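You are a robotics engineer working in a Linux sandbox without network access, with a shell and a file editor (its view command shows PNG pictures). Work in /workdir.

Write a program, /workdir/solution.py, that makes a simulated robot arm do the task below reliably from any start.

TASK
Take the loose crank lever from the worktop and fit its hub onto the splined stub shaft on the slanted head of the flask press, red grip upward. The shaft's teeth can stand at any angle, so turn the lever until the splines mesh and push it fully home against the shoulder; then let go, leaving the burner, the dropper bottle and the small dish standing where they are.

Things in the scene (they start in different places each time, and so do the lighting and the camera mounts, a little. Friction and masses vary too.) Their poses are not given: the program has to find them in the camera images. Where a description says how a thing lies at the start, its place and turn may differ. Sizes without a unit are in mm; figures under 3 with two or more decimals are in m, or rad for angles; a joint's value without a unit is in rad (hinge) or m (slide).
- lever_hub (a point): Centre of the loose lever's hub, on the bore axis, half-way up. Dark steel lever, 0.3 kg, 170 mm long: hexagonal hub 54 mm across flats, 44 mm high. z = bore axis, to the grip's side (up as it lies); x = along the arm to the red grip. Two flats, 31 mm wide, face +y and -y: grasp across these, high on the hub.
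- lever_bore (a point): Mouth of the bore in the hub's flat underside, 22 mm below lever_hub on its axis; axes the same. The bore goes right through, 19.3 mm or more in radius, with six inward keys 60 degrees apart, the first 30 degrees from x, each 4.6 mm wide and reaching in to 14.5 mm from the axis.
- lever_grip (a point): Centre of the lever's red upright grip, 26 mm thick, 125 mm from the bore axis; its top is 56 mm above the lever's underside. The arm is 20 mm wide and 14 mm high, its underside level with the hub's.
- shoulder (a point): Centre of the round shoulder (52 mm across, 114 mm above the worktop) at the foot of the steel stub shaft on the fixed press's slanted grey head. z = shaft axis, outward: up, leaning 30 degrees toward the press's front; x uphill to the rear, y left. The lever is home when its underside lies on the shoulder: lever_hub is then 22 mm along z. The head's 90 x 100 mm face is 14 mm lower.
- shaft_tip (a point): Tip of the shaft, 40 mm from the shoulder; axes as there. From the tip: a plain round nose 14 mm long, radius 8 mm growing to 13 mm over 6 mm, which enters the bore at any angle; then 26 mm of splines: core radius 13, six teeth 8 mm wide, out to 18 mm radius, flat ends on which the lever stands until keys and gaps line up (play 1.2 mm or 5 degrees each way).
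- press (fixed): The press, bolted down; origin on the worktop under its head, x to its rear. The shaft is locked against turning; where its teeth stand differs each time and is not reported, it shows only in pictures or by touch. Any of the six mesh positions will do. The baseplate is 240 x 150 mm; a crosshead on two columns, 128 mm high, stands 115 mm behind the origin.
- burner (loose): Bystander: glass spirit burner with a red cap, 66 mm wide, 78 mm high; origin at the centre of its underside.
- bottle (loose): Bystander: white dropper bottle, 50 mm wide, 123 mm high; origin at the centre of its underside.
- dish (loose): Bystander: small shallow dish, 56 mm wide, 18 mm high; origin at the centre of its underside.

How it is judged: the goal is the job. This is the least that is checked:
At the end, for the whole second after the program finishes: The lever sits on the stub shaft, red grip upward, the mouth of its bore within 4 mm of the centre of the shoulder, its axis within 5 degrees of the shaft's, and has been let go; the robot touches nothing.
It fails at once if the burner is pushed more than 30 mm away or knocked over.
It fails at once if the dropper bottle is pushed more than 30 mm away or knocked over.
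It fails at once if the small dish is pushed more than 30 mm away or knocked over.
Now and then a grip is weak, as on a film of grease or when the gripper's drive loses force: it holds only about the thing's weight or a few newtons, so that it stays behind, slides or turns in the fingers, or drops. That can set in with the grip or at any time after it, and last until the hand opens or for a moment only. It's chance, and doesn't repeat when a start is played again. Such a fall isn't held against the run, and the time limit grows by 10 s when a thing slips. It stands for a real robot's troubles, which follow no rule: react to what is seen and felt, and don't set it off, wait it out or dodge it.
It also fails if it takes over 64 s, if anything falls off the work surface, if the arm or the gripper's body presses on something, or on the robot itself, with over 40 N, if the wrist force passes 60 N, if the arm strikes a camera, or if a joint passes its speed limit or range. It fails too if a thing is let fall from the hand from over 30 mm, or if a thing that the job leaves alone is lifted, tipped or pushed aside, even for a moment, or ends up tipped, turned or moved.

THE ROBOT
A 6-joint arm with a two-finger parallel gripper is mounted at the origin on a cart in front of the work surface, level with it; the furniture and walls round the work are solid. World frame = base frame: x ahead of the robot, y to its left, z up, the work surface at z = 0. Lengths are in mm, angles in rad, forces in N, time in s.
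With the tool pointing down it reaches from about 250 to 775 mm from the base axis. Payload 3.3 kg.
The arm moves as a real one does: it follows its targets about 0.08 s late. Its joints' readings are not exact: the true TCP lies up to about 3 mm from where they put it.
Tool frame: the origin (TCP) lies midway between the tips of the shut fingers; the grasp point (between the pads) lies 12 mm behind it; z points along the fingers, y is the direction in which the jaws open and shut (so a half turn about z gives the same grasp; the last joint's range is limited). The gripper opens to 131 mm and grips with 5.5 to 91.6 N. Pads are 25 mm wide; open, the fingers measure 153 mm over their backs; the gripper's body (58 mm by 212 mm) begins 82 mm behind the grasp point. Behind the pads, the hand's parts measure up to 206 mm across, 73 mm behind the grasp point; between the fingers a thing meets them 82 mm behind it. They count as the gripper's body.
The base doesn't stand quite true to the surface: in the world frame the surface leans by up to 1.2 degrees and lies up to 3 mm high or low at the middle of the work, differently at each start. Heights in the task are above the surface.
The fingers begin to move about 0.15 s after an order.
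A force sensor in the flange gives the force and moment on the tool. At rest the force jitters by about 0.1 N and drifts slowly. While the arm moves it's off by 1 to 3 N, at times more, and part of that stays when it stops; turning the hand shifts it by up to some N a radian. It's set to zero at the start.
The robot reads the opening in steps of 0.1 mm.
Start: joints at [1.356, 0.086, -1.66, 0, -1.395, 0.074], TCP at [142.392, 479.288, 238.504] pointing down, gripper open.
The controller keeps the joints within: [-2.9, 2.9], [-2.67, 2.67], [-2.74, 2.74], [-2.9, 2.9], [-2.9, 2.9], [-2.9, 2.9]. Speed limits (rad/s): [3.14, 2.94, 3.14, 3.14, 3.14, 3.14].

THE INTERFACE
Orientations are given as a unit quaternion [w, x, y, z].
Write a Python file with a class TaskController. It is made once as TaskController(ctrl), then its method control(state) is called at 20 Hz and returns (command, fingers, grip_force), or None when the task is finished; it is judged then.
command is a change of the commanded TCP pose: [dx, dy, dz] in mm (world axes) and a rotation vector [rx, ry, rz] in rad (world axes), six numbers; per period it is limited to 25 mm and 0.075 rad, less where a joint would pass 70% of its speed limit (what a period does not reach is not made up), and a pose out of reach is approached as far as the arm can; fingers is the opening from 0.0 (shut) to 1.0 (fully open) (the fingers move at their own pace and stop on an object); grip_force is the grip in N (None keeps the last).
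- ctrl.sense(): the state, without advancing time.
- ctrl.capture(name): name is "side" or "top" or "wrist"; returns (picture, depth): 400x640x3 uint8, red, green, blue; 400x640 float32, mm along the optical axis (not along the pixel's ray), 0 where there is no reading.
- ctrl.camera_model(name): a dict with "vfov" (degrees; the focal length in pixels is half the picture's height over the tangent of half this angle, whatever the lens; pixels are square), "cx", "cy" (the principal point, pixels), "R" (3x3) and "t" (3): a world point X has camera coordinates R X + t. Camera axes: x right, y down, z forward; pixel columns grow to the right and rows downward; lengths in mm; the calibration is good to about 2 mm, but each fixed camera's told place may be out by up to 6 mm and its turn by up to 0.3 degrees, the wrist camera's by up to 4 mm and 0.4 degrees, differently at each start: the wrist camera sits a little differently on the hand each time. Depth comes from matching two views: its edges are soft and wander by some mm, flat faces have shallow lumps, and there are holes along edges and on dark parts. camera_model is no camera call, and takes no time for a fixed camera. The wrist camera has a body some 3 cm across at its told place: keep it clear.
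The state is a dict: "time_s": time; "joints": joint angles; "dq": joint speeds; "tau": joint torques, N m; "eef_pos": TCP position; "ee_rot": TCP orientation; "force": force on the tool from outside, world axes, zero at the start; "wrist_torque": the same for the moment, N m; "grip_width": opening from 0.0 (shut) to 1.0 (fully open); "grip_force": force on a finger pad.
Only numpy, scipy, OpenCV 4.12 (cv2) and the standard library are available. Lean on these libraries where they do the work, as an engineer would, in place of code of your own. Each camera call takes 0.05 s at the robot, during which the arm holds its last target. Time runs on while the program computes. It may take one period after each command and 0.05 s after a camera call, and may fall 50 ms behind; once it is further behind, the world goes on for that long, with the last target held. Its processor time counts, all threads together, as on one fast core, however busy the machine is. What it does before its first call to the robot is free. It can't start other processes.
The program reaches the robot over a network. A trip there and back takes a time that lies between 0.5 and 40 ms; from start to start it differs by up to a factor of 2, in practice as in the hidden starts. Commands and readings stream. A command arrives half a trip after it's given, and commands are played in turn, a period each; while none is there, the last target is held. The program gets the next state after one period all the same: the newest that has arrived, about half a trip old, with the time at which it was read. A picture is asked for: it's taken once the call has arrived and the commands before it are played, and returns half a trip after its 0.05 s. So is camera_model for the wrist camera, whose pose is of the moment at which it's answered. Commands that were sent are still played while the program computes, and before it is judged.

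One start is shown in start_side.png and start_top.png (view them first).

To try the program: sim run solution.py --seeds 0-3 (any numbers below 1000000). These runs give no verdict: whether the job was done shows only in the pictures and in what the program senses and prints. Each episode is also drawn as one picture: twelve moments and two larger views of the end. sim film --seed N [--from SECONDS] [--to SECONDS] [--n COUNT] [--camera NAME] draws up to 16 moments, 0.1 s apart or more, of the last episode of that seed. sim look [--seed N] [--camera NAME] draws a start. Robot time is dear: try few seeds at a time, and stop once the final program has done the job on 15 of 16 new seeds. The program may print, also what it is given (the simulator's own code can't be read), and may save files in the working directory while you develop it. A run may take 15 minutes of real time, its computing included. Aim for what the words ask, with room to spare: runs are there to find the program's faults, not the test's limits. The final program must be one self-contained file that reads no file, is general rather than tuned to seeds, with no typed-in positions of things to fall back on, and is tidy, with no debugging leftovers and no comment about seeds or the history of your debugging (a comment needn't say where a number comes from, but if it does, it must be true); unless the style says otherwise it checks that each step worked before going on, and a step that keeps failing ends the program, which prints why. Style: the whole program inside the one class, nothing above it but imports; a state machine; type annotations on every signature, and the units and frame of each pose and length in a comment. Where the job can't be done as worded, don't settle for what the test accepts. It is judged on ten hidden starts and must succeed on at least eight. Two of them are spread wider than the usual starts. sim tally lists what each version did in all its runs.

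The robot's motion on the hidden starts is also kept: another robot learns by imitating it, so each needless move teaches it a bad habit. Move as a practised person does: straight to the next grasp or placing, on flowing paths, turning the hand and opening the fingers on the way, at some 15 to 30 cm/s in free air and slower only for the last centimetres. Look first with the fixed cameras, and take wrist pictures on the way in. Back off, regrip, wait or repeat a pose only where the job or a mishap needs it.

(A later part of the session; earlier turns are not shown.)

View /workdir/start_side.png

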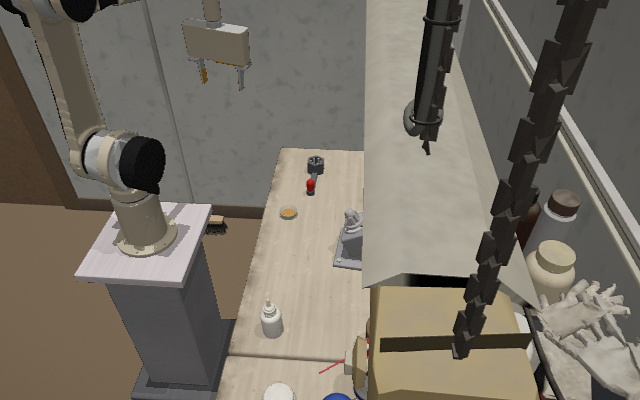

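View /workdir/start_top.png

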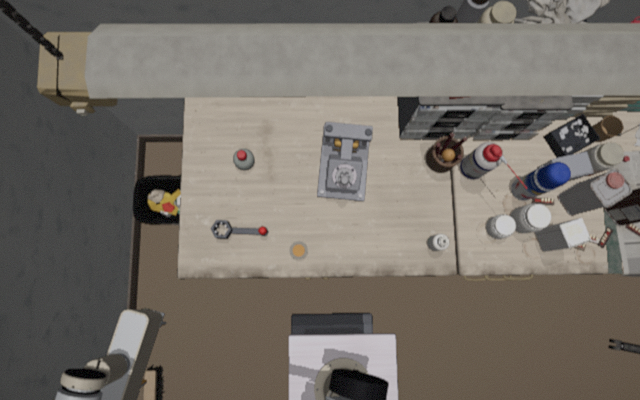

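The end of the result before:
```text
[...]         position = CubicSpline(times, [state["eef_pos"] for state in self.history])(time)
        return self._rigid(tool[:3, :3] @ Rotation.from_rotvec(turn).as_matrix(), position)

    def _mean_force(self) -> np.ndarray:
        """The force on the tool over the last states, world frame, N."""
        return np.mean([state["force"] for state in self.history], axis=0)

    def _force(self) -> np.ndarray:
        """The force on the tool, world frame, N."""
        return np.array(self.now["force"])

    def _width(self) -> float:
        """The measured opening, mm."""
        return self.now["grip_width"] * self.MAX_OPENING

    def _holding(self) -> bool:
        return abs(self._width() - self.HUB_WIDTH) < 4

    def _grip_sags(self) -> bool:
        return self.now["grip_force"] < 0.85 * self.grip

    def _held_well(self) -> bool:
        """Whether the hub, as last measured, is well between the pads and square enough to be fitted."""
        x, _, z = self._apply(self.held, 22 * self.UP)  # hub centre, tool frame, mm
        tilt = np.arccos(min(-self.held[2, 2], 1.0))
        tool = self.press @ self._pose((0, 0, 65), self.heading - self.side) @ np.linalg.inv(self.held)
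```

```bash
cd /workdir; python3 - <<'E'
import ed1
from ed1 import *
rep("from typing import","from operator import itemgetter\nfrom typing import")
rep("    Steps = Generator[Command, None, \"TaskController.State\"]","    Moves = Generator[Command, None, None]\n    Steps = Generator[Command, None, \"TaskController.State\"]")
ed1.s=ed1.s.replace("-> Generator[Command, None, None]:","-> Moves:")
for a in ("lambda option: option[0]","lambda match: match[0]","lambda guess: guess[0]"): ed1.s=ed1.s.replace(a,"itemgetter(0)")
between("    def _approach(","    def _insert(",'''    def _approach(self) -> Steps:
        """Moves in over the hub and measures the lever on the way."""
        self._plan_grasp()
        self.opening = self.OPENING
        grasp, axis = self.lever @ np.linalg.inv(self.held), self.lever[:3, 2]  # tool pose; bore axis, world frame
        across = np.cross(axis, np.cross(grasp[:3, 3] - self.target[:3, 3], axis))  # still to go, world frame, mm
        way = across / max(np.linalg.norm(across), 150.0)
        lookout = self._shifted(grasp, 95 * axis - 20 * way)  # tool pose for the picture
        yield from self._unwind(lookout)
        yield from self._follow(self._clear_path(lookout, None, self._unit(0.55 * way - axis), self.NEAR_SPEED))
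        view = self._look_from_wrist()
        lever = self._measure_lever(view, self.lever)
        if lever is None:
            return self._because("the lever is not where it was expected", self.State.RECOVER)
        if self.entries[self.State.GRASP] == 0:
            self._correct_survey(lever)
        self.lever = lever
        self._keep_fingers_clear(view)
        return self.State.GRASP

    def _grasp(self) -> Steps:
        """Descends round the hub and closes on its flats."""
        if not (yield from self._take(self.lever @ np.linalg.inv(self.held))) or not self._holding():
            return self._because("the hub could not be grasped", self.State.RECOVER)
        return self.State.CARRY

    def _carry(self) -> Steps:
        """Takes the lever to a pose beside the shaft's tip, where the camera sees both."""
        self.grip = self.FIRM_GRIP
        yield from self._leave_shaft()
        further = 12 * min(self.entries[self.State.ALIGN], 2)  # mm along the shaft: a retry gets a new view
        lookout = self._shifted(self._shaft_lookout(self.side, self.heading), further * self.press[:3, 2])
        arrival = self._unit(self._apply(self.press, 62 * self.UP) - (lookout @ self.held)[:3, 3])  # world frame
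        rest = self._mean_force()
        for pose in self._clear_path(lookout, self.UP, arrival, 60.0, self.held):
            yield self._move_to(pose)
            if not self._holding() or self._grip_sags() or np.linalg.norm(self._force() - rest) > 18:
                return self._because("felt the lever slip or knock", self.State.CHECK_GRIP)
        return self.State.ALIGN

    def _align(self) -> Steps:
        """Measures hub and teeth in one picture and brings the bore over the tip, turned to mesh."""
        view = self._look_from_wrist()
        if not (self._measure_held(view) and self._held_well()):
            return self._because("the lever has moved in the fingers", self.State.CHECK_GRIP)
        shaft = self._measure_shaft(view)
        if shaft is None:
            return self._because("the shaft could not be measured", self.State.CARRY)
        turn = self._yaw(np.linalg.inv(shaft) @ self.target @ self.held)
        self.shaft = shaft @ self._pose(yaw=self.PITCH * round(turn / self.PITCH))
        entry = self.shaft @ self._pose((0, 0, self.SHAFT_LENGTH + 4)) @ np.linalg.inv(self.held)  # tool pose
        rest = self._mean_force()
        for pose in self._path(entry, None, -self.shaft[:3, 2], 30.0, self.NEAR_SPEED, turning=(0.0, 0.85)):
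            self._ease_grip(self.LIGHT_GRIP)
            yield self._move_to(pose)
            if not self._holding() or self._grip_sags() or np.linalg.norm(self._force() - rest) > 12:
                return self._because("felt the lever slip or knock", self.State.CHECK_GRIP)
        return self.State.INSERT

''')
between("        searched = stalled = 0.0","            side_load =",'''        blocked = searched = seated = 0.0  # s spent pressing on the nose, on the teeth, and lower down
        for _ in range(int(15 / self.PERIOD)):
            force = to_shaft[:3, :3] @ (self._force() - rest)  # shaft frame, N
            seen = (to_shaft @ self._tool() @ self.held)[:3, 3]  # measured, shaft frame, mm
            if not self._holding():
                return self._because("the lever slipped on the shaft", self.State.RELEASE)
            if blocked > 0.6:
                return self._because("the bore does not take the nose", self.State.CHECK_GRIP)
            if searched > self.SEARCH_TIMES[-1]:
                break
            if (seen[2] < 2.5 and force[2] > 6) or mouth[2] < -2.5 or seated > 0.25:
                relief = np.clip(seen[2] - mouth[2] - 0.2, 0, 1)  # mm along the shaft, takes off most of the push
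                yield self._move_to(self._shifted(self.target, relief * self.shaft[:3, 2]))
                return self.State.RELEASE

            if force[2] < 5:
                feeling = searched > 0 and seen[2] > landing - 2
                mouth[2] -= self.PERIOD * (5.0 if feeling else self._feed(mouth[2]))
            else:
                on_splines = seen[2] < self.TEETH_TOP / 2
                mouth[2] += np.clip(0.012 * (force[2] - (14 if on_splines else 7)), -0.15, 0.5)
                if on_splines:
                    seated += self.PERIOD
                elif seen[2] > self.TEETH_TOP + 5:
                    blocked += self.PERIOD
                else:
                    searched, landing = searched + self.PERIOD, seen[2]
''')
rep('''        """Stops after a slip to see whether the lever is still held well enough to go on."""
''','''        """Stops after a slip to see whether the lever is still held well enough to go on."""
        self.grip = self.FIRM_GRIP
''')
rep('''            near_shaft = np.linalg.norm((self.target @ self.held - self.press)[:3, 3]) < 90
            return self._because("the lever has left the fingers", self.State.RELEASE if near_shaft else self.State.RECOVER)
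''','''            at_shaft = np.linalg.norm((self.target @ self.held - self.shaft)[:3, 3]) < 70
            then = self.State.RELEASE if at_shaft else self.State.RECOVER
            return self._because("the lever has left the fingers", then)
''')
rep("        upright = self.spot @ np.linalg.inv(self._square_hold())\n","        yield from self._leave_shaft()\n        upright = self.spot @ np.linalg.inv(self._square_hold(self.side))  # tool pose\n")
rep("        arc = []\n","        arc = []  # tool poses\n")
rep("-self.UP, 25.0, True)","-self.UP, 25.0, self.held)")
rep("            self.grip = max(self.LOOSE_GRIP, 0.7 * self.grip)\n","            self._ease_grip(self.LOOSE_GRIP, 0.7)\n")
rep("        yield from self._let_go(self.OPENING)\n        return self.State.RECOVER","        return self.State.RECOVER")
rep("        self.opening = self.OPENING\n        yield from self._withdraw(max","        yield from self._let_go(self.OPENING)\n        yield from self._withdraw(max")
rep("self.UP, None, 0.0, False)","self.UP, None, 0.0)"); rep("-self.UP, 0.0, False)","-self.UP, 0.0)"); rep("self.UP, None, 0.0, True)","self.UP, None, 0.0, self.held)")
rep('''        return self.State.APPROACH if lever[2, 2] > 0.7 else self._because("the lever is on its side", self.State.STAND_UP)''','''        if lever[2, 2] < 0.7:
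            return self._because("the lever is on its side", self.State.STAND_UP)
        return self.State.APPROACH''')
between("        holds = [self._rigid","        self.opening = self.OPENING + 10",'''        hold = self._rigid(np.column_stack([self.UP, (down, 0, 0), (0, down, 0)]), (0, 10 * down, 32))  # lever frame
        if abs(self._joints(self.lever @ hold)[5]) > np.pi / 2:
            hold = hold @ self._pose(yaw=np.pi)
''')
rep("        lookout = self.lever @ hold @ self._pose((0, 0, -100))","        lookout = self.lever @ hold @ self._pose((0, 0, -100))  # tool pose")
between("        self.lever = self.worktop @ self._pose((*","        edge =",'''        self.lever = self.spot @ self._pose(yaw=outward + down * np.pi / 2 - self._yaw(self.spot))
''')
rep("roll @ hold, 3 * self.UP)","roll @ hold, 3 * self.UP)  # tool pose")
rep("/ 2 + 130 * self.UP","/ 2 + 130 * self.UP  # world frame, mm")
rep("        yield from self._follow(self._path(self._shifted(place, 30 * self.UP), None, -self.UP, 40.0, turning=(0.0, 0.8)))","        above = self._shifted(place, 30 * self.UP)\n        yield from self._follow(self._path(above, None, -self.UP, 40.0, turning=(0.0, 0.8)))")
between("    def _withdraw(","    # ---------------------------------------------------------------- robot",'''    def _ease_grip(self, force: float, factor: float = 0.87) -> None:
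        """Lowers the grip a step toward a force (N); a sudden drop would let the lever sink in the fingers."""
        self.grip = max(force, factor * self.grip)

    def _withdraw(self, distance: float) -> Moves:
        """Backs straight out along the fingers by a distance, mm."""
        self.velocity = np.zeros(3)
        goal = self.target @ self._pose((0, 0, -distance))
        yield from self._follow(self._path(goal, None, None, 0.0, self.NEAR_SPEED))

    def _leave_shaft(self) -> Moves:
        """Draws the held lever off along the shaft, if it is on it or over its tip."""
        x, y, z = (np.linalg.inv(self.shaft) @ self.target @ self.held)[:3, 3]  # mouth, shaft frame, mm
        if np.hypot(x, y) < 25 and z < self.SHAFT_LENGTH + 5:
            self.velocity = np.zeros(3)
            goal = self._shifted(self.target, (self.SHAFT_LENGTH + 15 - z) * self.shaft[:3, 2])
            yield from self._follow(self._path(goal, None, None, 50.0, 50.0))

    def _unwind(self, goal: np.ndarray) -> Moves:
        """Turns the wrist to mid-range first if the short way round to a tool pose would pass its end stop."""
        base, *_, wrist = self._joints(goal) - self._joints(self.target)
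        if abs(base - wrist) > 2.9:
            yield from self._follow(self._path(self._facing_out(self.target[:3, 3] + 30 * self.UP), None, None, 0.0))

''')
rep("    def _follow(self, path: np.ndarray) -> Moves:\n","    def _follow(self, path: np.ndarray) -> Moves:\n        \"\"\"Plays tool poses, one a period.\"\"\"\n")
rep("    def _holding(self) -> bool:\n","    def _holding(self) -> bool:\n        \"\"\"Whether the fingers stand as far apart as the hub's flats.\"\"\"\n")
rep("    def _grip_sags(self) -> bool:\n","    def _grip_sags(self) -> bool:\n        \"\"\"Whether the pads press clearly less than ordered.\"\"\"\n")
rep("end_speed: float, loaded: bool) -> np.ndarray:","end_speed: float, held: np.ndarray | None = None) -> np.ndarray:")
rep('''to pass over the obstacles."""
        outline, options = self._outline(loaded), []''','''to pass over the obstacles.

        held: the lever's pose in the tool frame if it is carried; the hand then lifts before it turns.
        """
        outline, options = self._outline(held), []''')
rep("(0.14 + arch / 400, 1.0) if loaded else (0.0, 1.0 - arch / 400)","(0.0, 1.0 - arch / 400) if held is None else (0.14 + arch / 400, 1.0)")
between("    def _outline(","    def _overlap",'''    def _outline(self, held: np.ndarray | None) -> np.ndarray:
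        """Points (tool frame, mm) on the underside of the hand, and of a lever held at this pose in the tool frame."""
        jaw = (self.OPENING if held is None else self.HUB_WIDTH) / 2 + 11  # backs of the fingers
        hand = [(x, y, 0) for x in (-12, 12) for y in (-jaw, jaw)]
        hand += [(x, y, -85 if abs(y) < 90 else -94) for x in (-29, 29) for y in np.linspace(-106, 106, 9)]
        lever = [(x, 0, 0) for x in np.linspace(-30, 140, 8)] + [(0, 27, 0), (0, -27, 0), (140, 0, 56)]  # lever frame
        return np.array(hand) if held is None else np.vstack([hand, self._apply(held, np.array(lever))])

''')
between("    def _plan_grasp(","    def _keep_fingers_clear",'''    def _plan_grasp(self) -> None:
        """Picks the flats to hold the hub by and the heading at the press.

        The choice is the least turning that keeps the wrist in range and the hand clear of the
        obstacles, whichever way the teeth turn out to stand. The flats that face the lever's y are
        preferred; the others serve where the wide hand would otherwise strike something.
        """
        options = []
        for side in np.radians([0, 180, 60, 120, -60, -120]):
            held = self._square_hold(side)
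            to_tool = np.linalg.inv(held)
            grasp = self.lever @ to_tool  # tool pose
            base, *_, wrist = self._joints(grasp)
            yaw = base - wrist  # world frame, as the hand comes round to it
            cost = abs(yaw - self._yaw(self.target)) + 4 * (abs(np.sin(side)) > 0.5)
            cost += self._overlap(grasp[None], self._outline(None))
            outline = self._outline(held)
            overhang = outline[np.hypot(outline[:, 0], outline[:, 1]) > 100]  # what reaches beyond the press's head
            for heading in np.radians([0, -30, 30, -60, -100]):
                turn = abs(self._yaw(self.press) + heading - yaw)
                meshed = [self.press @ self._pose((0, 0, z), heading - side + mesh) @ to_tool  # tool poses
                          for mesh in np.linspace(-0.6, 0.6, 7) for z in (0, self.SHAFT_LENGTH)]
                risk = self._overlap(np.array(meshed + [self._shaft_lookout(side, heading)]), overhang)
                risk += 1000 * (max(abs(wrist), turn) > 2.6)
                options.append((cost + turn + 1.5 * abs(heading) + risk, side, heading))
        _, self.side, self.heading = min(options)
        self.held = self._square_hold(self.side)

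    def _square_hold(self, side: float) -> np.ndarray:
        """The lever pose in the tool frame for a square grasp, the tool's x at an angle to the lever's."""
        return np.linalg.inv(self._pose((0, 0, self.GRASP_HEIGHT), side) @ self.FLIP)

''')
ed1.s=ed1.s.replace("self._square_hold()","self._square_hold(self.side)")
rep("def _shaft_lookout(self) ->","def _shaft_lookout(self, side: float, heading: float) ->")
rep("if self.heading > -1.2","if heading > -1.2"); rep("np.cos(self.side - np.sign","np.cos(side - np.sign"); rep("self._pose(yaw=self.heading) @","self._pose(yaw=heading) @")
rep("        colour, depth = self.ctrl.capture(name)\n","        colour, depth = self.ctrl.capture(name)\n        self._note(self.ctrl.sense())\n")
rep("        self._note(self.ctrl.sense())\n        view.camera = self._tool_at","        view.camera = self._tool_at")
open('solution.py','w').write(ed1.s)
t=open('wrap.txt').read().replace("e,loaded):","e,loaded=None):"); open('wrap.txt','w').write(t)
E
awk 'length>120{print FILENAME": "FNR": "length}' solution.py | wc -l; sed -n '/# -* planning/,$p' solution.py
```

```text
10
    # ---------------------------------------------------------------- planning

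    def _path(self, goal: np.ndarray, leave: np.ndarray | None, arrive: np.ndarray | None, end_speed: float,
              top_speed: float = SPEED, arch: float = 0.0, turning: tuple[float, float] = (0.0, 1.0)) -> np.ndarray:
        """Tool poses, one a period, on a smooth curve from the present target and speed to the goal.

        leave, arrive: unit directions at the ends, world frame (None: as it is moving, or straight).
        Speeds: mm/s. arch: mm by which the middle is raised. turning: the shares of the time
        at which the hand starts and stops turning.
        """
        start, end = self.target[:3, 3], goal[:3, 3]
        span, speed = np.linalg.norm(end - start), np.linalg.norm(self.velocity)
        straight = self._unit(end - start)
        if leave is None or speed > 20:
            leave = self.velocity / speed if speed > 20 else straight
        lead = min(0.4 * span, 110.0)  # mm
        first, last = start + lead * leave, end - lead * (straight if arrive is None else arrive)
        knots = np.array([start, first, (first + last) / 2 + 8 / 3 * arch * self.UP, last, end])
        curve = BPoly(knots[:, None], [0, 1])(np.linspace(0, 1, 300))
        arc = np.r_[0, np.cumsum(np.linalg.norm(np.diff(curve, axis=0), axis=1))]  # mm

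        turns = Rotation.from_matrix([self.target[:3, :3], goal[:3, :3]])
        angle = (turns[1] * turns[0].inv()).magnitude()
        pace = np.minimum(np.sqrt(speed**2 + 2 * self.ACCELERATION * arc), top_speed)  # mm/s
        pace = np.minimum(pace, np.sqrt(end_speed**2 + self.ACCELERATION * (arc[-1] - arc)))
        clock = np.r_[0, np.cumsum(2 * np.diff(arc) / (pace[1:] + pace[:-1] + 1e-6))]  # s
        duration = max(clock[-1], max(1.5 * angle / self.TURN_RATE, np.sqrt(angle)) / np.ptp(turning), self.PERIOD)

        def sample(duration: float) -> np.ndarray:
            phase = np.linspace(0, 1, 1 + int(np.ceil(duration / self.PERIOD)))
            done, turned = np.interp(phase * clock[-1], clock, arc), np.interp(phase, turning, (0, 1))
            poses = np.tile(np.eye(4), (len(phase), 1, 1))
            poses[:, :3, 3] = np.column_stack([np.interp(done, arc, column) for column in curve.T])
            poses[:, :3, :3] = Slerp([0, 1], turns)(np.clip(turned**2 * (3 - 2 * turned), 0, 1)).as_matrix()
            return poses

        rate = abs(np.diff(np.unwrap(self._joints(sample(duration)), axis=0), axis=0)).max() / self.PERIOD
        return sample(duration * np.clip(rate / self.JOINT_RATE, 1, 3))[1:]

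    def _clear_path(self, goal: np.ndarray, leave: np.ndarray | None, arrive: np.ndarray | None,
                    end_speed: float, held: np.ndarray | None = None) -> np.ndarray:
        """A path to the goal, arched no more than it takes to pass over the obstacles.

        held: the lever's pose in the tool frame if it is carried; the hand then lifts before it turns.
        """
        outline, options = self._outline(held), []
        for arch in (0.0, 15.0, 30.0, 55.0, 85.0):  # mm
            turning = (0.0, 1.0 - arch / 400) if held is None else (0.14 + arch / 400, 1.0)
            path = self._path(goal, leave, arrive, end_speed, arch=arch, turning=turning)
            overlap = self._overlap(path, outline)
            options.append((overlap + 0.1 * arch, path))
            if overlap == 0:
                break
        return min(options, key=itemgetter(0))[1]

    def _outline(self, held: np.ndarray | None) -> np.ndarray:
        """Points (tool frame, mm) on the underside of the hand, and of a lever held at this pose in the tool frame."""
        jaw = (self.OPENING if held is None else self.HUB_WIDTH) / 2 + 11  # backs of the fingers
        hand = [(x, y, 0) for x in (-12, 12) for y in (-jaw, jaw)]
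        hand += [(x, y, -85 if abs(y) < 90 else -94) for x in (-29, 29) for y in np.linspace(-106, 106, 9)]
        lever = [(x, 0, 0) for x in np.linspace(-30, 140, 8)] + [(0, 27, 0), (0, -27, 0), (140, 0, 56)]  # lever frame
        return np.array(hand) if held is None else np.vstack([hand, self._apply(held, np.array(lever))])

    def _overlap(self, tools: np.ndarray, outline: np.ndarray) -> float:
        """How deep (mm) each point of an outline dips into the obstacle map at these tool poses, summed."""
        points = (outline @ tools[:, :3, :3].transpose(0, 2, 1) + tools[:, None, :3, 3]).reshape(-1, 3)
        depth = self.obstacles[self._cells(points)] - points[:, 2]
        return float(np.maximum(depth.reshape(len(tools), -1).max(axis=0), 0).sum())

    def _plan_grasp(self) -> None:
        """Picks the flats to hold the hub by and the heading at the press.

        The choice is the least turning that keeps the wrist in range and the hand clear of the
        obstacles, whichever way the teeth turn out to stand. The flats that face the lever's y are
        preferred; the others serve where the wide hand would otherwise strike something.
        """
        options = []
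        for side in np.radians([0, 180, 60, 120, -60, -120]):
            held = self._square_hold(side)
            to_tool = np.linalg.inv(held)
            grasp = self.lever @ to_tool  # tool pose
            base, *_, wrist = self._joints(grasp)
            yaw = base - wrist  # world frame, as the hand comes round to it
            cost = abs(yaw - self._yaw(self.target)) + 4 * (abs(np.sin(side)) > 0.5)
            cost += self._overlap(grasp[None], self._outline(None))
            outline = self._outline(held)
            overhang = outline[np.hypot(outline[:, 0], outline[:, 1]) > 100]  # what reaches beyond the press's head
            for heading in np.radians([0, -30, 30, -60, -100]):
                turn = abs(self._yaw(self.press) + heading - yaw)
                meshed = [self.press @ self._pose((0, 0, z), heading - side + mesh) @ to_tool  # tool poses
                          for mesh in np.linspace(-0.6, 0.6, 7) for z in (0, self.SHAFT_LENGTH)]
                risk = self._overlap(np.array(meshed + [self._shaft_lookout(side, heading)]), overhang)
                risk += 1000 * (max(abs(wrist), turn) > 2.6)
                options.append((cost + turn + 1.5 * abs(heading) + risk, side, heading))
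        _, self.side, self.heading = min(options)
        self.held = self._square_hold(self.side)

    def _square_hold(self, side: float) -> np.ndarray:
        """The lever pose in the tool frame for a square grasp, the tool's x at an angle to the lever's."""
        return np.linalg.inv(self._pose((0, 0, self.GRASP_HEIGHT), side) @ self.FLIP)

    def _keep_fingers_clear(self, view: View) -> None:
        """Moves the planned grasp up the hub if something low lies where the fingertips would come down."""
        x, y, z = self._apply(self.held @ np.linalg.inv(self.lever), view.points).T  # tool frame at the grasp, mm
        under = z[(abs(x) < self.PAD_HALF_WIDTH + 6) & (abs(y) > 36) & (abs(y) < self.OPENING / 2 + 18) & (z > -15)]
        if len(under) > 10:
            self.held = self._shifted(self.held, np.clip(8 - np.sort(under)[10], 0, 8) * self.UP)

    def _joints(self, tools: np.ndarray) -> np.ndarray:
        """Rough joint angles (rad) for one or more tool poses, the wrist taken as spherical."""
        root, upper, fore, hand, offset = self.ARM
        x, y, z = np.moveaxis(tools[..., :3, 3] - hand * tools[..., :3, 2] - root * self.UP, -1, 0)
        elbow = np.arccos(np.clip((x**2 + y**2 + z**2 - upper**2 - fore**2) / (2 * upper * fore), -1, 1))
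        base = np.arctan2(y, x) + np.arctan2(offset, np.hypot(x, y))
        lift = np.arctan2(np.hypot(x, y), z) - np.arctan2(fore * np.sin(elbow), upper + fore * np.cos(elbow))
        forearm = Rotation.from_euler("ZY", np.stack([base, lift + elbow], -1))
        wrist = (forearm.inv() * Rotation.from_matrix(tools[..., :3, :3] * (-1, -1, 1))).as_euler("ZYZ")
        return np.concatenate([np.stack([base, lift, -elbow], -1), wrist * (1, -1, 1)], -1)

    def _facing_out(self, position: np.ndarray) -> np.ndarray:
        """The tool pose at a world position that points down with the last joint at mid-range."""
        return self._pose(position, np.arctan2(position[1], position[0])) @ self.FLIP

    def _shaft_lookout(self, side: float, heading: float) -> np.ndarray:
        """The tool pose, short of the shaft and to one side, that shows the shaft beside the lever."""
        aside = 58.0 if heading > -1.2 else -58.0  # mm, the side that the lever comes from
        if np.cos(side - np.sign(aside) * self.PITCH) > 0.9:  # the lever's arm would hide the shaft
            aside = -aside
        height = self.SHAFT_LENGTH + 24 + self.GRASP_HEIGHT  # mm, press frame
        return self.press @ self._pose(yaw=heading) @ self._pose((-32, aside, height)) @ self.FLIP

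    def _map_obstacles(self, view: View) -> None:
        """Maps, with a margin, what stands on the worktop but for the robot, the lever and low things.

        Low things, such as the dish, are cleared by lifting straight up before anything else.
        """
        height = self._apply(np.linalg.inv(self.worktop), view.points)[:, 2]
        points = view.points[(height > 26) & (height < 400)]
        points = points[self._lever_distance(self._apply(np.linalg.inv(self.lever), points)) > 15]
        hand = self._apply(np.linalg.inv(self.target), points)
        points = points[(np.hypot(points[:, 0], points[:, 1]) > 250) & ((np.hypot(hand[:, 0], hand[:, 1]) > 150) | (hand[:, 2] > 60))]
        points = points[cKDTree(points).query(points, 5)[0][:, -1] < 9]
        size = int(2 * self.MAP_REACH / self.CELL)
        grid = np.full((size, size), -1000.0, np.float32)
        np.maximum.at(grid, self._cells(points), points[:, 2] + 12)
        self.obstacles = cv2.dilate(grid, cv2.getStructuringElement(cv2.MORPH_ELLIPSE, (9, 9)))

    def _correct_survey(self, lever: np.ndarray) -> None:
        """Moves all that the top camera placed by the error it made on the lever, now measured from close by."""
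        self.top_error = error = lever[:3, 3] - self.spot[:3, 3]
        self.spot = lever.copy()
        self.press = self.shaft = self._shifted(self.press, error)
        self.worktop = self._shifted(self.worktop, error)
        self.obstacles = np.roll(self.obstacles, np.round(error[:2] / self.CELL).astype(int), axis=(0, 1)) + error[2]

    def _cells(self, points: np.ndarray) -> tuple[np.ndarray, np.ndarray]:
        """The obstacle map's indices under world points."""
        return tuple((np.clip(points[:, :2] + self.MAP_REACH, 0, 2 * self.MAP_REACH - 1) / self.CELL).astype(int).T)

    # ---------------------------------------------------------------- cameras

    def _view(self, name: str, lens: dict[str, Any], stride: int) -> View:
        """Takes a picture; its points are left in the camera frame."""
        colour, depth = self.ctrl.capture(name)
        self._note(self.ctrl.sense())
        focal = depth.shape[0] / 2 / np.tan(np.radians(lens["vfov"]) / 2)
        rows, columns = (stride * index for index in np.nonzero(depth[::stride, ::stride]))
        rays = np.column_stack([(columns - lens["cx"]) / focal, (rows - lens["cy"]) / focal, np.ones(len(rows))])
        return self.View(colour.astype(np.float32), depth, focal, np.array([lens["cx"], lens["cy"]]), np.eye(4),
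                         rays * depth[rows, columns, None], (rows, columns))

    def _look_from_top(self) -> View:
        """A picture from the fixed camera above the bench."""
        lens = self.ctrl.camera_model("top")
        view = self._view("top", lens, 1)
        view.camera = self._shifted(np.linalg.inv(self._rigid(lens["R"], lens["t"])), self.top_error)
        view.points = self._apply(view.camera, view.points)
        return view

    def _look_from_wrist(self) -> View:
        """A picture from the wrist camera."""
        view = self._view("wrist", self.wrist_lens, 2)
        view.camera = self._tool_at(self.now["time_s"] - self.CAMERA_TIME) @ self.mount
        view.points = self._apply(view.camera, view.points)
        return view

    def _calibrate_wrist(self) -> None:
        """Corrects the wrist camera's told place on the hand by where it sees the open fingers."""
        self.wrist_lens = lens = self.ctrl.camera_model("wrist")
        self.mount = np.linalg.inv(self._rigid(lens["R"], lens["t"]) @ self._tool())
        x, y, z = self._apply(self.mount, self._view("wrist", lens, 1).points).T  # tool frame, mm
        fingers = (abs(z + 27) < 15) & (abs(x) < 22) & (abs(abs(y) - self._width() / 2 - 3) < 13)
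        x, y = x[fingers], y[fingers]
        error_x = np.percentile(x, 85) - self.PAD_HALF_WIDTH
        pads = abs(x - error_x) < 6
        error_y = (np.median(y[pads & (y > 0)]) + np.median(y[pads & (y < 0)])) / 2
        self.mount[:2, 3] -= (error_x, error_y)

    def _project(self, view: View, points: np.ndarray) -> tuple[np.ndarray, np.ndarray]:
        """Pixel places (column, row) and depths (mm) of world points."""
        local = self._apply(np.linalg.inv(view.camera), points)
        return local[..., :2] / local[..., 2:] * view.focal + view.centre, local[..., 2]

    def _depth_excess(self, view: View, points: np.ndarray) -> np.ndarray:
        """How far (mm) the seen surface lies behind each world point; NaN where nothing is known."""
        pixel, depth = self._project(view, points)
        seen = ndimage.map_coordinates(view.depth, [pixel[..., 1], pixel[..., 0]], order=0)
        return np.where(seen > 0, seen - depth, np.nan)

    # ---------------------------------------------------------------- coarse search

    def _find_worktop(self, view: View) -> np.ndarray:
        """The pose of the plane that most points near world z = 0 lie on."""
        points = view.points[::5]
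        points = points[(abs(points[:, 2]) < 25) & self._in_reach(points)]
        terms = np.column_stack([points[:, :2], np.ones(len(points))])
        inliers = np.ones(len(points), bool)
        for tolerance in (12, 7, 5, 5):  # mm
            plane = np.linalg.lstsq(terms[inliers], points[inliers, 2], rcond=None)[0]
            inliers = abs(terms @ plane - points[:, 2]) < tolerance
        return self._rigid(Rotation.from_rotvec([plane[1], -plane[0], 0]).as_matrix(), plane[2] * self.UP)

    @staticmethod
    def _in_reach(points: np.ndarray) -> np.ndarray:
        """Which world points lie in front of the robot's cart and not far beyond its reach."""
        return (points[:, 0] > 200) & (np.hypot(points[:, 0], points[:, 1]) < 880)

    def _match(self, view: View, template: np.ndarray, spots: np.ndarray, hidden: float) -> tuple[float, np.ndarray]:
        """Sets a template (points, mm, z above the worktop) on each spot and turns it about its origin.

        spots: (x, y) in the worktop frame, mm. hidden: the error (mm) charged for a point behind the arm
        or the lamp. Returns the least mean depth error (mm) and its pose.
        """
        def best(places: np.ndarray, yaws: np.ndarray) -> tuple[float, np.ndarray, float]:
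< truncated lines 236-292 >
...ose @ rest if error < 9 else None

    # ---------------------------------------------------------------- fine measurement

    def _measure_lever(self, view: View, guess: np.ndarray) -> np.ndarray | None:
        """The pose of the lever at rest near a guess, or None if the picture does not bear it out."""
        local = self._apply(np.linalg.inv(guess), view.points)
        points = view.points[np.all(abs(local - (55, 0, 22)) < (125, 65, 65), axis=1)]
        if len(points) < 200:
            return None
        on_shaft = self._on_shaft(guess)
        height = self._apply(np.linalg.inv(self.shaft if on_shaft else self.worktop), points)[:, 2]
        level = 0.0 if on_shaft else np.percentile(height, 30)  # most of these points are on the worktop
        guess = self._shifted(guess, np.clip(level, -20, 20) * self.UP)
        slides = np.mgrid[-16:17:4, -16:17:4, -4:5:4].reshape(3, -1).T @ guess[:3, :3].T
        _, guess = max((self._best_slide(view, guess @ self._pose(yaw=yaw), slides) for yaw in (-0.08, 0.0, 0.08)),
                       key=itemgetter(0))
        near = self._lever_distance(self._apply(np.linalg.inv(guess), points)) < 12
        return self._fit_lever(view, points[near & (height > level + 8)], guess)

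    def _measure_held(self, view: View) -> bool:
        """Updates the lever's pose in the fingers, searching over slides and swings if it has moved."""
        tool = view.camera @ np.linalg.inv(self.mount)
        _, y, z = self._apply(np.linalg.inv(tool), view.points).T
        between = view.points[(abs(y) < 23) & (z > -70) & (z < 170)]

        def fit(guess: np.ndarray) -> np.ndarray | None:
            near = self._lever_distance(self._apply(np.linalg.inv(guess), between)) < 10
            return self._fit_lever(view, between[near], guess)

        lever = fit(tool @ self.held)
        if lever is None:
            hub = self._apply(self._square_hold(self.side), 22 * self.UP)  # tool frame, mm
            slides = np.mgrid[-16:17:4, 0:1, -8:25:4].reshape(3, -1).T @ tool[:3, :3].T
            droops = -np.sign(np.cos(self.side)) * np.radians(np.arange(-18, 125, 6))  # about the jaws' axis
            guesses = [self._best_slide(view, tool @ self._rigid(swing, hub - swing @ hub) @ self._square_hold(self.side), slides)
                       for swing in Rotation.from_euler("y", droops[:, None]).as_matrix()]
            lever = fit(max(guesses, key=itemgetter(0))[1])
        if lever is not None:
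            self.held = np.linalg.inv(tool) @ lever
        return lever is not None

    def _best_slide(self, view: View, lever: np.ndarray, slides: np.ndarray) -> tuple[float, np.ndarray]:
        """Of a lever pose moved by each slide (world frame, mm), the one the depth picture bears out best, and its score."""
        eye = self._apply(np.linalg.inv(lever), view.camera[:3, 3])
        points, normals = self.lever_model.points[::29], self.lever_model.normals[::29]
        points = points[np.sum(self._unit(eye - points) * normals, axis=1) > 0.3]
        excess = self._depth_excess(view, self._apply(lever, points) + slides[:, None])
        score = np.sum(abs(excess) < 4, axis=1) - np.sum(excess > 4, axis=1)
        return score.max(), self._shifted(lever, slides[score.argmax()])

    def _fit_lever(self, view: View, points: np.ndarray, guess: np.ndarray) -> np.ndarray | None:
        """Fits the lever to world points; None if many are left over or the camera sees through the fit."""
        if len(points) < 200:
            return None
        pose, _ = self._register(self.lever_model, view, points, guess, (3, 3, 2, 2, 1.5))
        pose, share = self._register(self.lever_model, view, points, pose, (0.8,) * 6, use_edges=True)
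        foremost = replace(view, depth=cv2.erode(view.depth, np.ones((5, 5))))  # forgives the soft outlines
        excess = self._depth_excess(foremost, self._apply(pose, self.lever_model.points[::13]))
        return pose if share > 0.55 and np.sum(excess > 4) < 0.1 * np.sum(abs(excess) < 4) else None

    def _measure_shaft(self, view: View) -> np.ndarray | None:
        """The shaft pose near the press pose, or None if the picture does not bear it out."""
        local = self._apply(np.linalg.inv(self.press), view.points)
        near = local[(np.hypot(local[:, 0], local[:, 1]) < 30) & (local[:, 2] > 10) & (local[:, 2] < 54)]
        if len(near) < 50:
            return None
        tip = np.median(near[near[:, 2] > np.percentile(near[:, 2], 97) - 3], axis=0)
        pose = self.press @ self._pose(tip - self.SHAFT_LENGTH * self.UP)
        x, y, z = self._apply(np.linalg.inv(pose), view.points).T
        points = view.points[(np.hypot(x, y) < 42) & (z > -20) & (z < 46)]
        pose, _ = self._register(self.shaft_model, view, points, pose, (2, 2, 1.5, 1.5))
        local = self._apply(np.linalg.inv(pose), points)
        local = local[(np.hypot(local[:, 0], local[:, 1]) < 22) & (local[:, 2] < 30)]
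        yaws = np.linspace(0, self.PITCH, 15, endpoint=False)
        misfit = [np.minimum(abs(self._shaft_distance(local @ self._pose(yaw=yaw)[:3, :3])), 2.5).mean() for yaw in yaws]
        pose = pose @ self._pose(yaw=yaws[np.argmin(misfit)])
        pose, share = self._register(self.shaft_model, view, points, pose, (0.8,) * 7, use_edges=True)
        return pose if share > 0.6 else None

    def _register(self, model: Model, view: View, points: np.ndarray, pose: np.ndarray,
                  scales: tuple[float, ...], use_edges: bool = False) -> tuple[np.ndarray, float]:
        """Robust ICP of the model's camera-facing side on world points, and on the picture's edges if asked.

        scales: the error (mm) at which a point's weight halves, one for each round.
        Returns the pose and the share of the points that lie on the model.
        """
        points = points[::len(points) // (700 if use_edges else 350) + 1]
        eye = self._apply(np.linalg.inv(pose), view.camera[:3, 3])  # model frame, mm
        facing = np.sum(self._unit(eye - model.points) * model.normals, axis=1) > 0.05
        surface, normals = model.points[facing], model.normals[facing]
        tree = cKDTree(surface, balanced_tree=False, compact_nodes=False)
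        if use_edges:
            sight = model.edges[:, None] + np.arange(1, 50, 2.5)[:, None] * self._unit(eye - model.edges)[:, None]
            visible = model.distance(sight).min(axis=1) > -0.05
            visible &= ~(self._depth_excess(view, self._apply(pose, model.edges)) < -15)
        share = 0.0
        for scale in scales:
            local = self._apply(np.linalg.inv(pose), points)
            gap, nearest = tree.query(local, distance_upper_bound=4 * scale + 1)
            local, nearest, gap = local[gap < np.inf], nearest[gap < np.inf], gap[gap < np.inf]
            offset = local - surface[nearest]
            direction = np.where(gap[:, None] > 1.5, self._unit(offset), normals[nearest])
            error = np.sum(offset * direction, axis=1)
            weight = 1 / (1 + (error / scale) ** 2)
            share = np.sum(abs(error) < 1.5) / len(points)
            if use_edges:
                edges = model.edges[visible]
                across, miss, trust = self._seek_edges(view, pose, edges, model.tangents[visible])
                local, direction = np.vstack([local, edges]), np.vstack([direction, across])
                error, weight = np.r_[error, miss], np.r_[weight, 6 * trust / (1 + (miss / 0.5) ** 2)]
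            jacobian = np.hstack([direction, np.cross(local, direction) / 50])
            step = np.linalg.solve(jacobian.T @ (jacobian * weight[:, None]) + 0.5 * np.eye(6), jacobian.T @ (weight * error))
            step *= 1.4 if scale > 1 else 1.0
            pose = pose @ self._rigid(Rotation.from_rotvec(step[3:] / 50).as_matrix(), step[:3])
        return pose, share

    def _seek_edges(self, view: View, pose: np.ndarray, edges: np.ndarray,
                    tangents: np.ndarray) -> tuple[np.ndarray, np.ndarray, np.ndarray]:
        """Looks across each model edge for the nearest step in colour.

        Returns the direction searched (model frame), the distance to the step (mm) and its trust (0 to 1).
        """
        pixel, depth = self._project(view, self._apply(pose, edges))
        normal = self._unit(self._project(view, self._apply(pose, edges + tangents))[0] - pixel)[:, ::-1] * (1, -1)
        offsets = np.arange(-3, 3.1, 0.5)  # pixels
        probes = (pixel[:, None] + offsets[:, None] * normal[:, None]).astype(np.float32)
        profile = cv2.remap(view.colour, probes, None, cv2.INTER_LINEAR, borderMode=cv2.BORDER_REPLICATE)
        contrast, offsets = np.linalg.norm(profile[:, 2:] - profile[:, :-2], axis=2), offsets[1:-1]
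        top = 1 + np.argmax((np.sqrt(contrast) * np.exp(-offsets**2 / 8))[:, 1:-1], axis=1)
        before, peak, after = (contrast[np.arange(len(top)), top + k] for k in (-1, 0, 1))
        trust = np.clip((peak - 6) / 14, 0, 1) * (peak >= np.maximum(before, after))
        found = offsets[top] + 0.25 * (after - before) / np.maximum(2 * peak - before - after, 1e-3)
        across = np.column_stack([normal, -np.sum(normal * (pixel - view.centre), axis=1) / view.focal])
        return across @ view.camera[:3, :3].T @ pose[:3, :3], (trust > 0) * found * depth / view.focal, trust

    # ---------------------------------------------------------------- shapes (own frames, mm)

    def _lever_distance(self, points: np.ndarray) -> np.ndarray:
        x, y, z = np.moveaxis(points, -1, 0)
        radial, lateral = self._fold(x, y, self.PITCH / 2)
        bore = np.minimum(19.3 - radial, np.maximum(14.5 - radial, lateral - 2.3))
        hub = self._extrude(np.maximum(radial - self.HUB_WIDTH / 2, bore), z, 0, 44)
        arm = self._extrude(np.maximum(abs(y) - 10, abs(x - 75) - 50), z, 0, 14)
        grip = self._extrude(np.hypot(x - self.GRIP_RADIUS, y) - 8, z, 5, 51) - 5
        return np.minimum.reduce([hub, arm, grip])

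    def _shaft_distance(self, points: np.ndarray) -> np.ndarray:
        x, y, z = np.moveaxis(points, -1, 0)
        radius = np.hypot(x, y)
        radial, lateral = self._fold(x, y, 0.0)
        taper = (6 * (radius - 8) - 5 * (self.SHAFT_LENGTH - z)) / np.hypot(6, 5)
        core = self._extrude(np.maximum(radius - 13, taper), z, -5, self.SHAFT_LENGTH)
        teeth = self._extrude(np.maximum(radial - 18, lateral - 4), z, -5, self.TEETH_TOP)
        shoulder, collar = self._extrude(radius - 26, z, -20, 0), self._extrude(radius - 35.5, z, -20, -8)
        return np.minimum.reduce([core, teeth, shoulder, collar, z + 14])

    def _make_lever_model(self) -> Model:
        key = [(19.3, -2.3), (14.5, -2.3), (14.5, 2.3), (19.3, 2.3), (19.3, 11.14)]
        outlines = [self._circle(31.18, z, 6) for z in (0, 44)] + [self._sixfold(key, z, self.PITCH / 2) for z in (0, 44)]
        outlines.append(np.array([(28, 10, 14), (112, 10, 14), (112, -10, 14), (28, -10, 14)]))
        return self._make_model(self._lever_distance, (-33, -29, -1.3), (141, 29, 58), outlines)

    def _make_shaft_model(self) -> Model:
        tooth = [(12.4, -4), (18, -4), (18, 4), (12.4, 4)]
        outlines = [self._circle(26, 0, 60), self._circle(35.5, -8, 80)]
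        outlines += [self._sixfold(tooth, z, 0.0) for z in (0, self.TEETH_TOP)]
        return self._make_model(self._shaft_distance, (-44, -44, -15.3), (44, 44, 42), outlines)

    def _make_model(self, distance: Callable[[np.ndarray], np.ndarray], low: tuple[float, ...],
                    high: tuple[float, ...], outlines: list[np.ndarray]) -> Model:
        """Samples a shape's surface between two corners, and its edges from closed outlines."""
        grid = np.stack(np.meshgrid(*(np.arange(a, b, 1.2) for a, b in zip(low, high))), -1).reshape(-1, 3)
        grid = grid[abs(distance(grid)) < 0.6]
        normals = self._unit(np.column_stack([distance(grid + e) - distance(grid - e) for e in 0.01 * np.eye(3)]))
        edges, tangents = [], []
        for outline in outlines:
            for start, end in zip(outline, np.roll(outline, -1, axis=0)):
                count = max(1, round(np.linalg.norm(end - start) / 2.5))
                edges += [start + (end - start) * (k + 0.5) / count for k in range(count)]
                tangents += [self._unit(end - start)] * count
        return self.Model(distance, grid - normals * distance(grid)[:, None], normals, np.array(edges), np.array(tangents))

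    def _fold(self, x: np.ndarray, y: np.ndarray, phase: float) -> tuple[np.ndarray, np.ndarray]:
        """Distances along and from the nearest of six spokes, the first at the angle phase."""
        angle = (np.arctan2(y, x) - phase + self.PITCH / 2) % self.PITCH - self.PITCH / 2
        radius = np.hypot(x, y)
        return radius * np.cos(angle), radius * abs(np.sin(angle))

    def _sixfold(self, corners: list[tuple[float, float]], z: float, phase: float) -> np.ndarray:
        """The outline made of six turned copies of some corners."""
        points = np.array([(x, y, z) for x, y in corners])
        return np.vstack([self._apply(self._pose(yaw=phase + k * self.PITCH), points) for k in range(6)])

    @staticmethod
    def _extrude(section: np.ndarray, z: np.ndarray, bottom: float, top: float) -> np.ndarray:
        """Signed distance from a prism, given that from its section."""
        beyond = np.maximum(bottom - z, z - top)
        return np.minimum(np.maximum(section, beyond), 0) + np.hypot(np.maximum(section, 0), np.maximum(beyond, 0))

    @staticmethod
    def _circle(radius: float, z: float, count: int) -> np.ndarray:
        angle = np.linspace(0, 2 * np.pi, count, endpoint=False)
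        return np.column_stack([radius * np.cos(angle), radius * np.sin(angle), np.full(count, z)])

    # ---------------------------------------------------------------- poses

    @staticmethod
    def _rigid(rotation: np.ndarray, position: Any) -> np.ndarray:
        pose = np.eye(4)
        pose[:3, :3], pose[:3, 3] = rotation, position
        return pose

    def _pose(self, position: Any = (0, 0, 0), yaw: float = 0.0) -> np.ndarray:
        """A pose at a position, turned about z."""
        cos, sin = np.cos(yaw), np.sin(yaw)
        return self._rigid(np.array([[cos, -sin, 0], [sin, cos, 0], [0, 0, 1]]), position)

    def _shifted(self, pose: np.ndarray, shift: np.ndarray) -> np.ndarray:
        """A pose moved in its parent frame."""
        return self._pose(shift) @ pose

    @staticmethod
    def _apply(pose: np.ndarray, points: np.ndarray) -> np.ndarray:
        return (points.reshape(-1, 3) @ pose[:3, :3].T + pose[:3, 3]).reshape(points.shape)

    @staticmethod
    def _yaw(pose: np.ndarray) -> float:
        """The bearing of a pose's x axis in its parent frame."""
        return float(np.arctan2(pose[1, 0], pose[0, 0]))

    @staticmethod
    def _unit(vectors: np.ndarray) -> np.ndarray:
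        return vectors / (np.linalg.norm(vectors, axis=-1, keepdims=True) + 1e-9)
```

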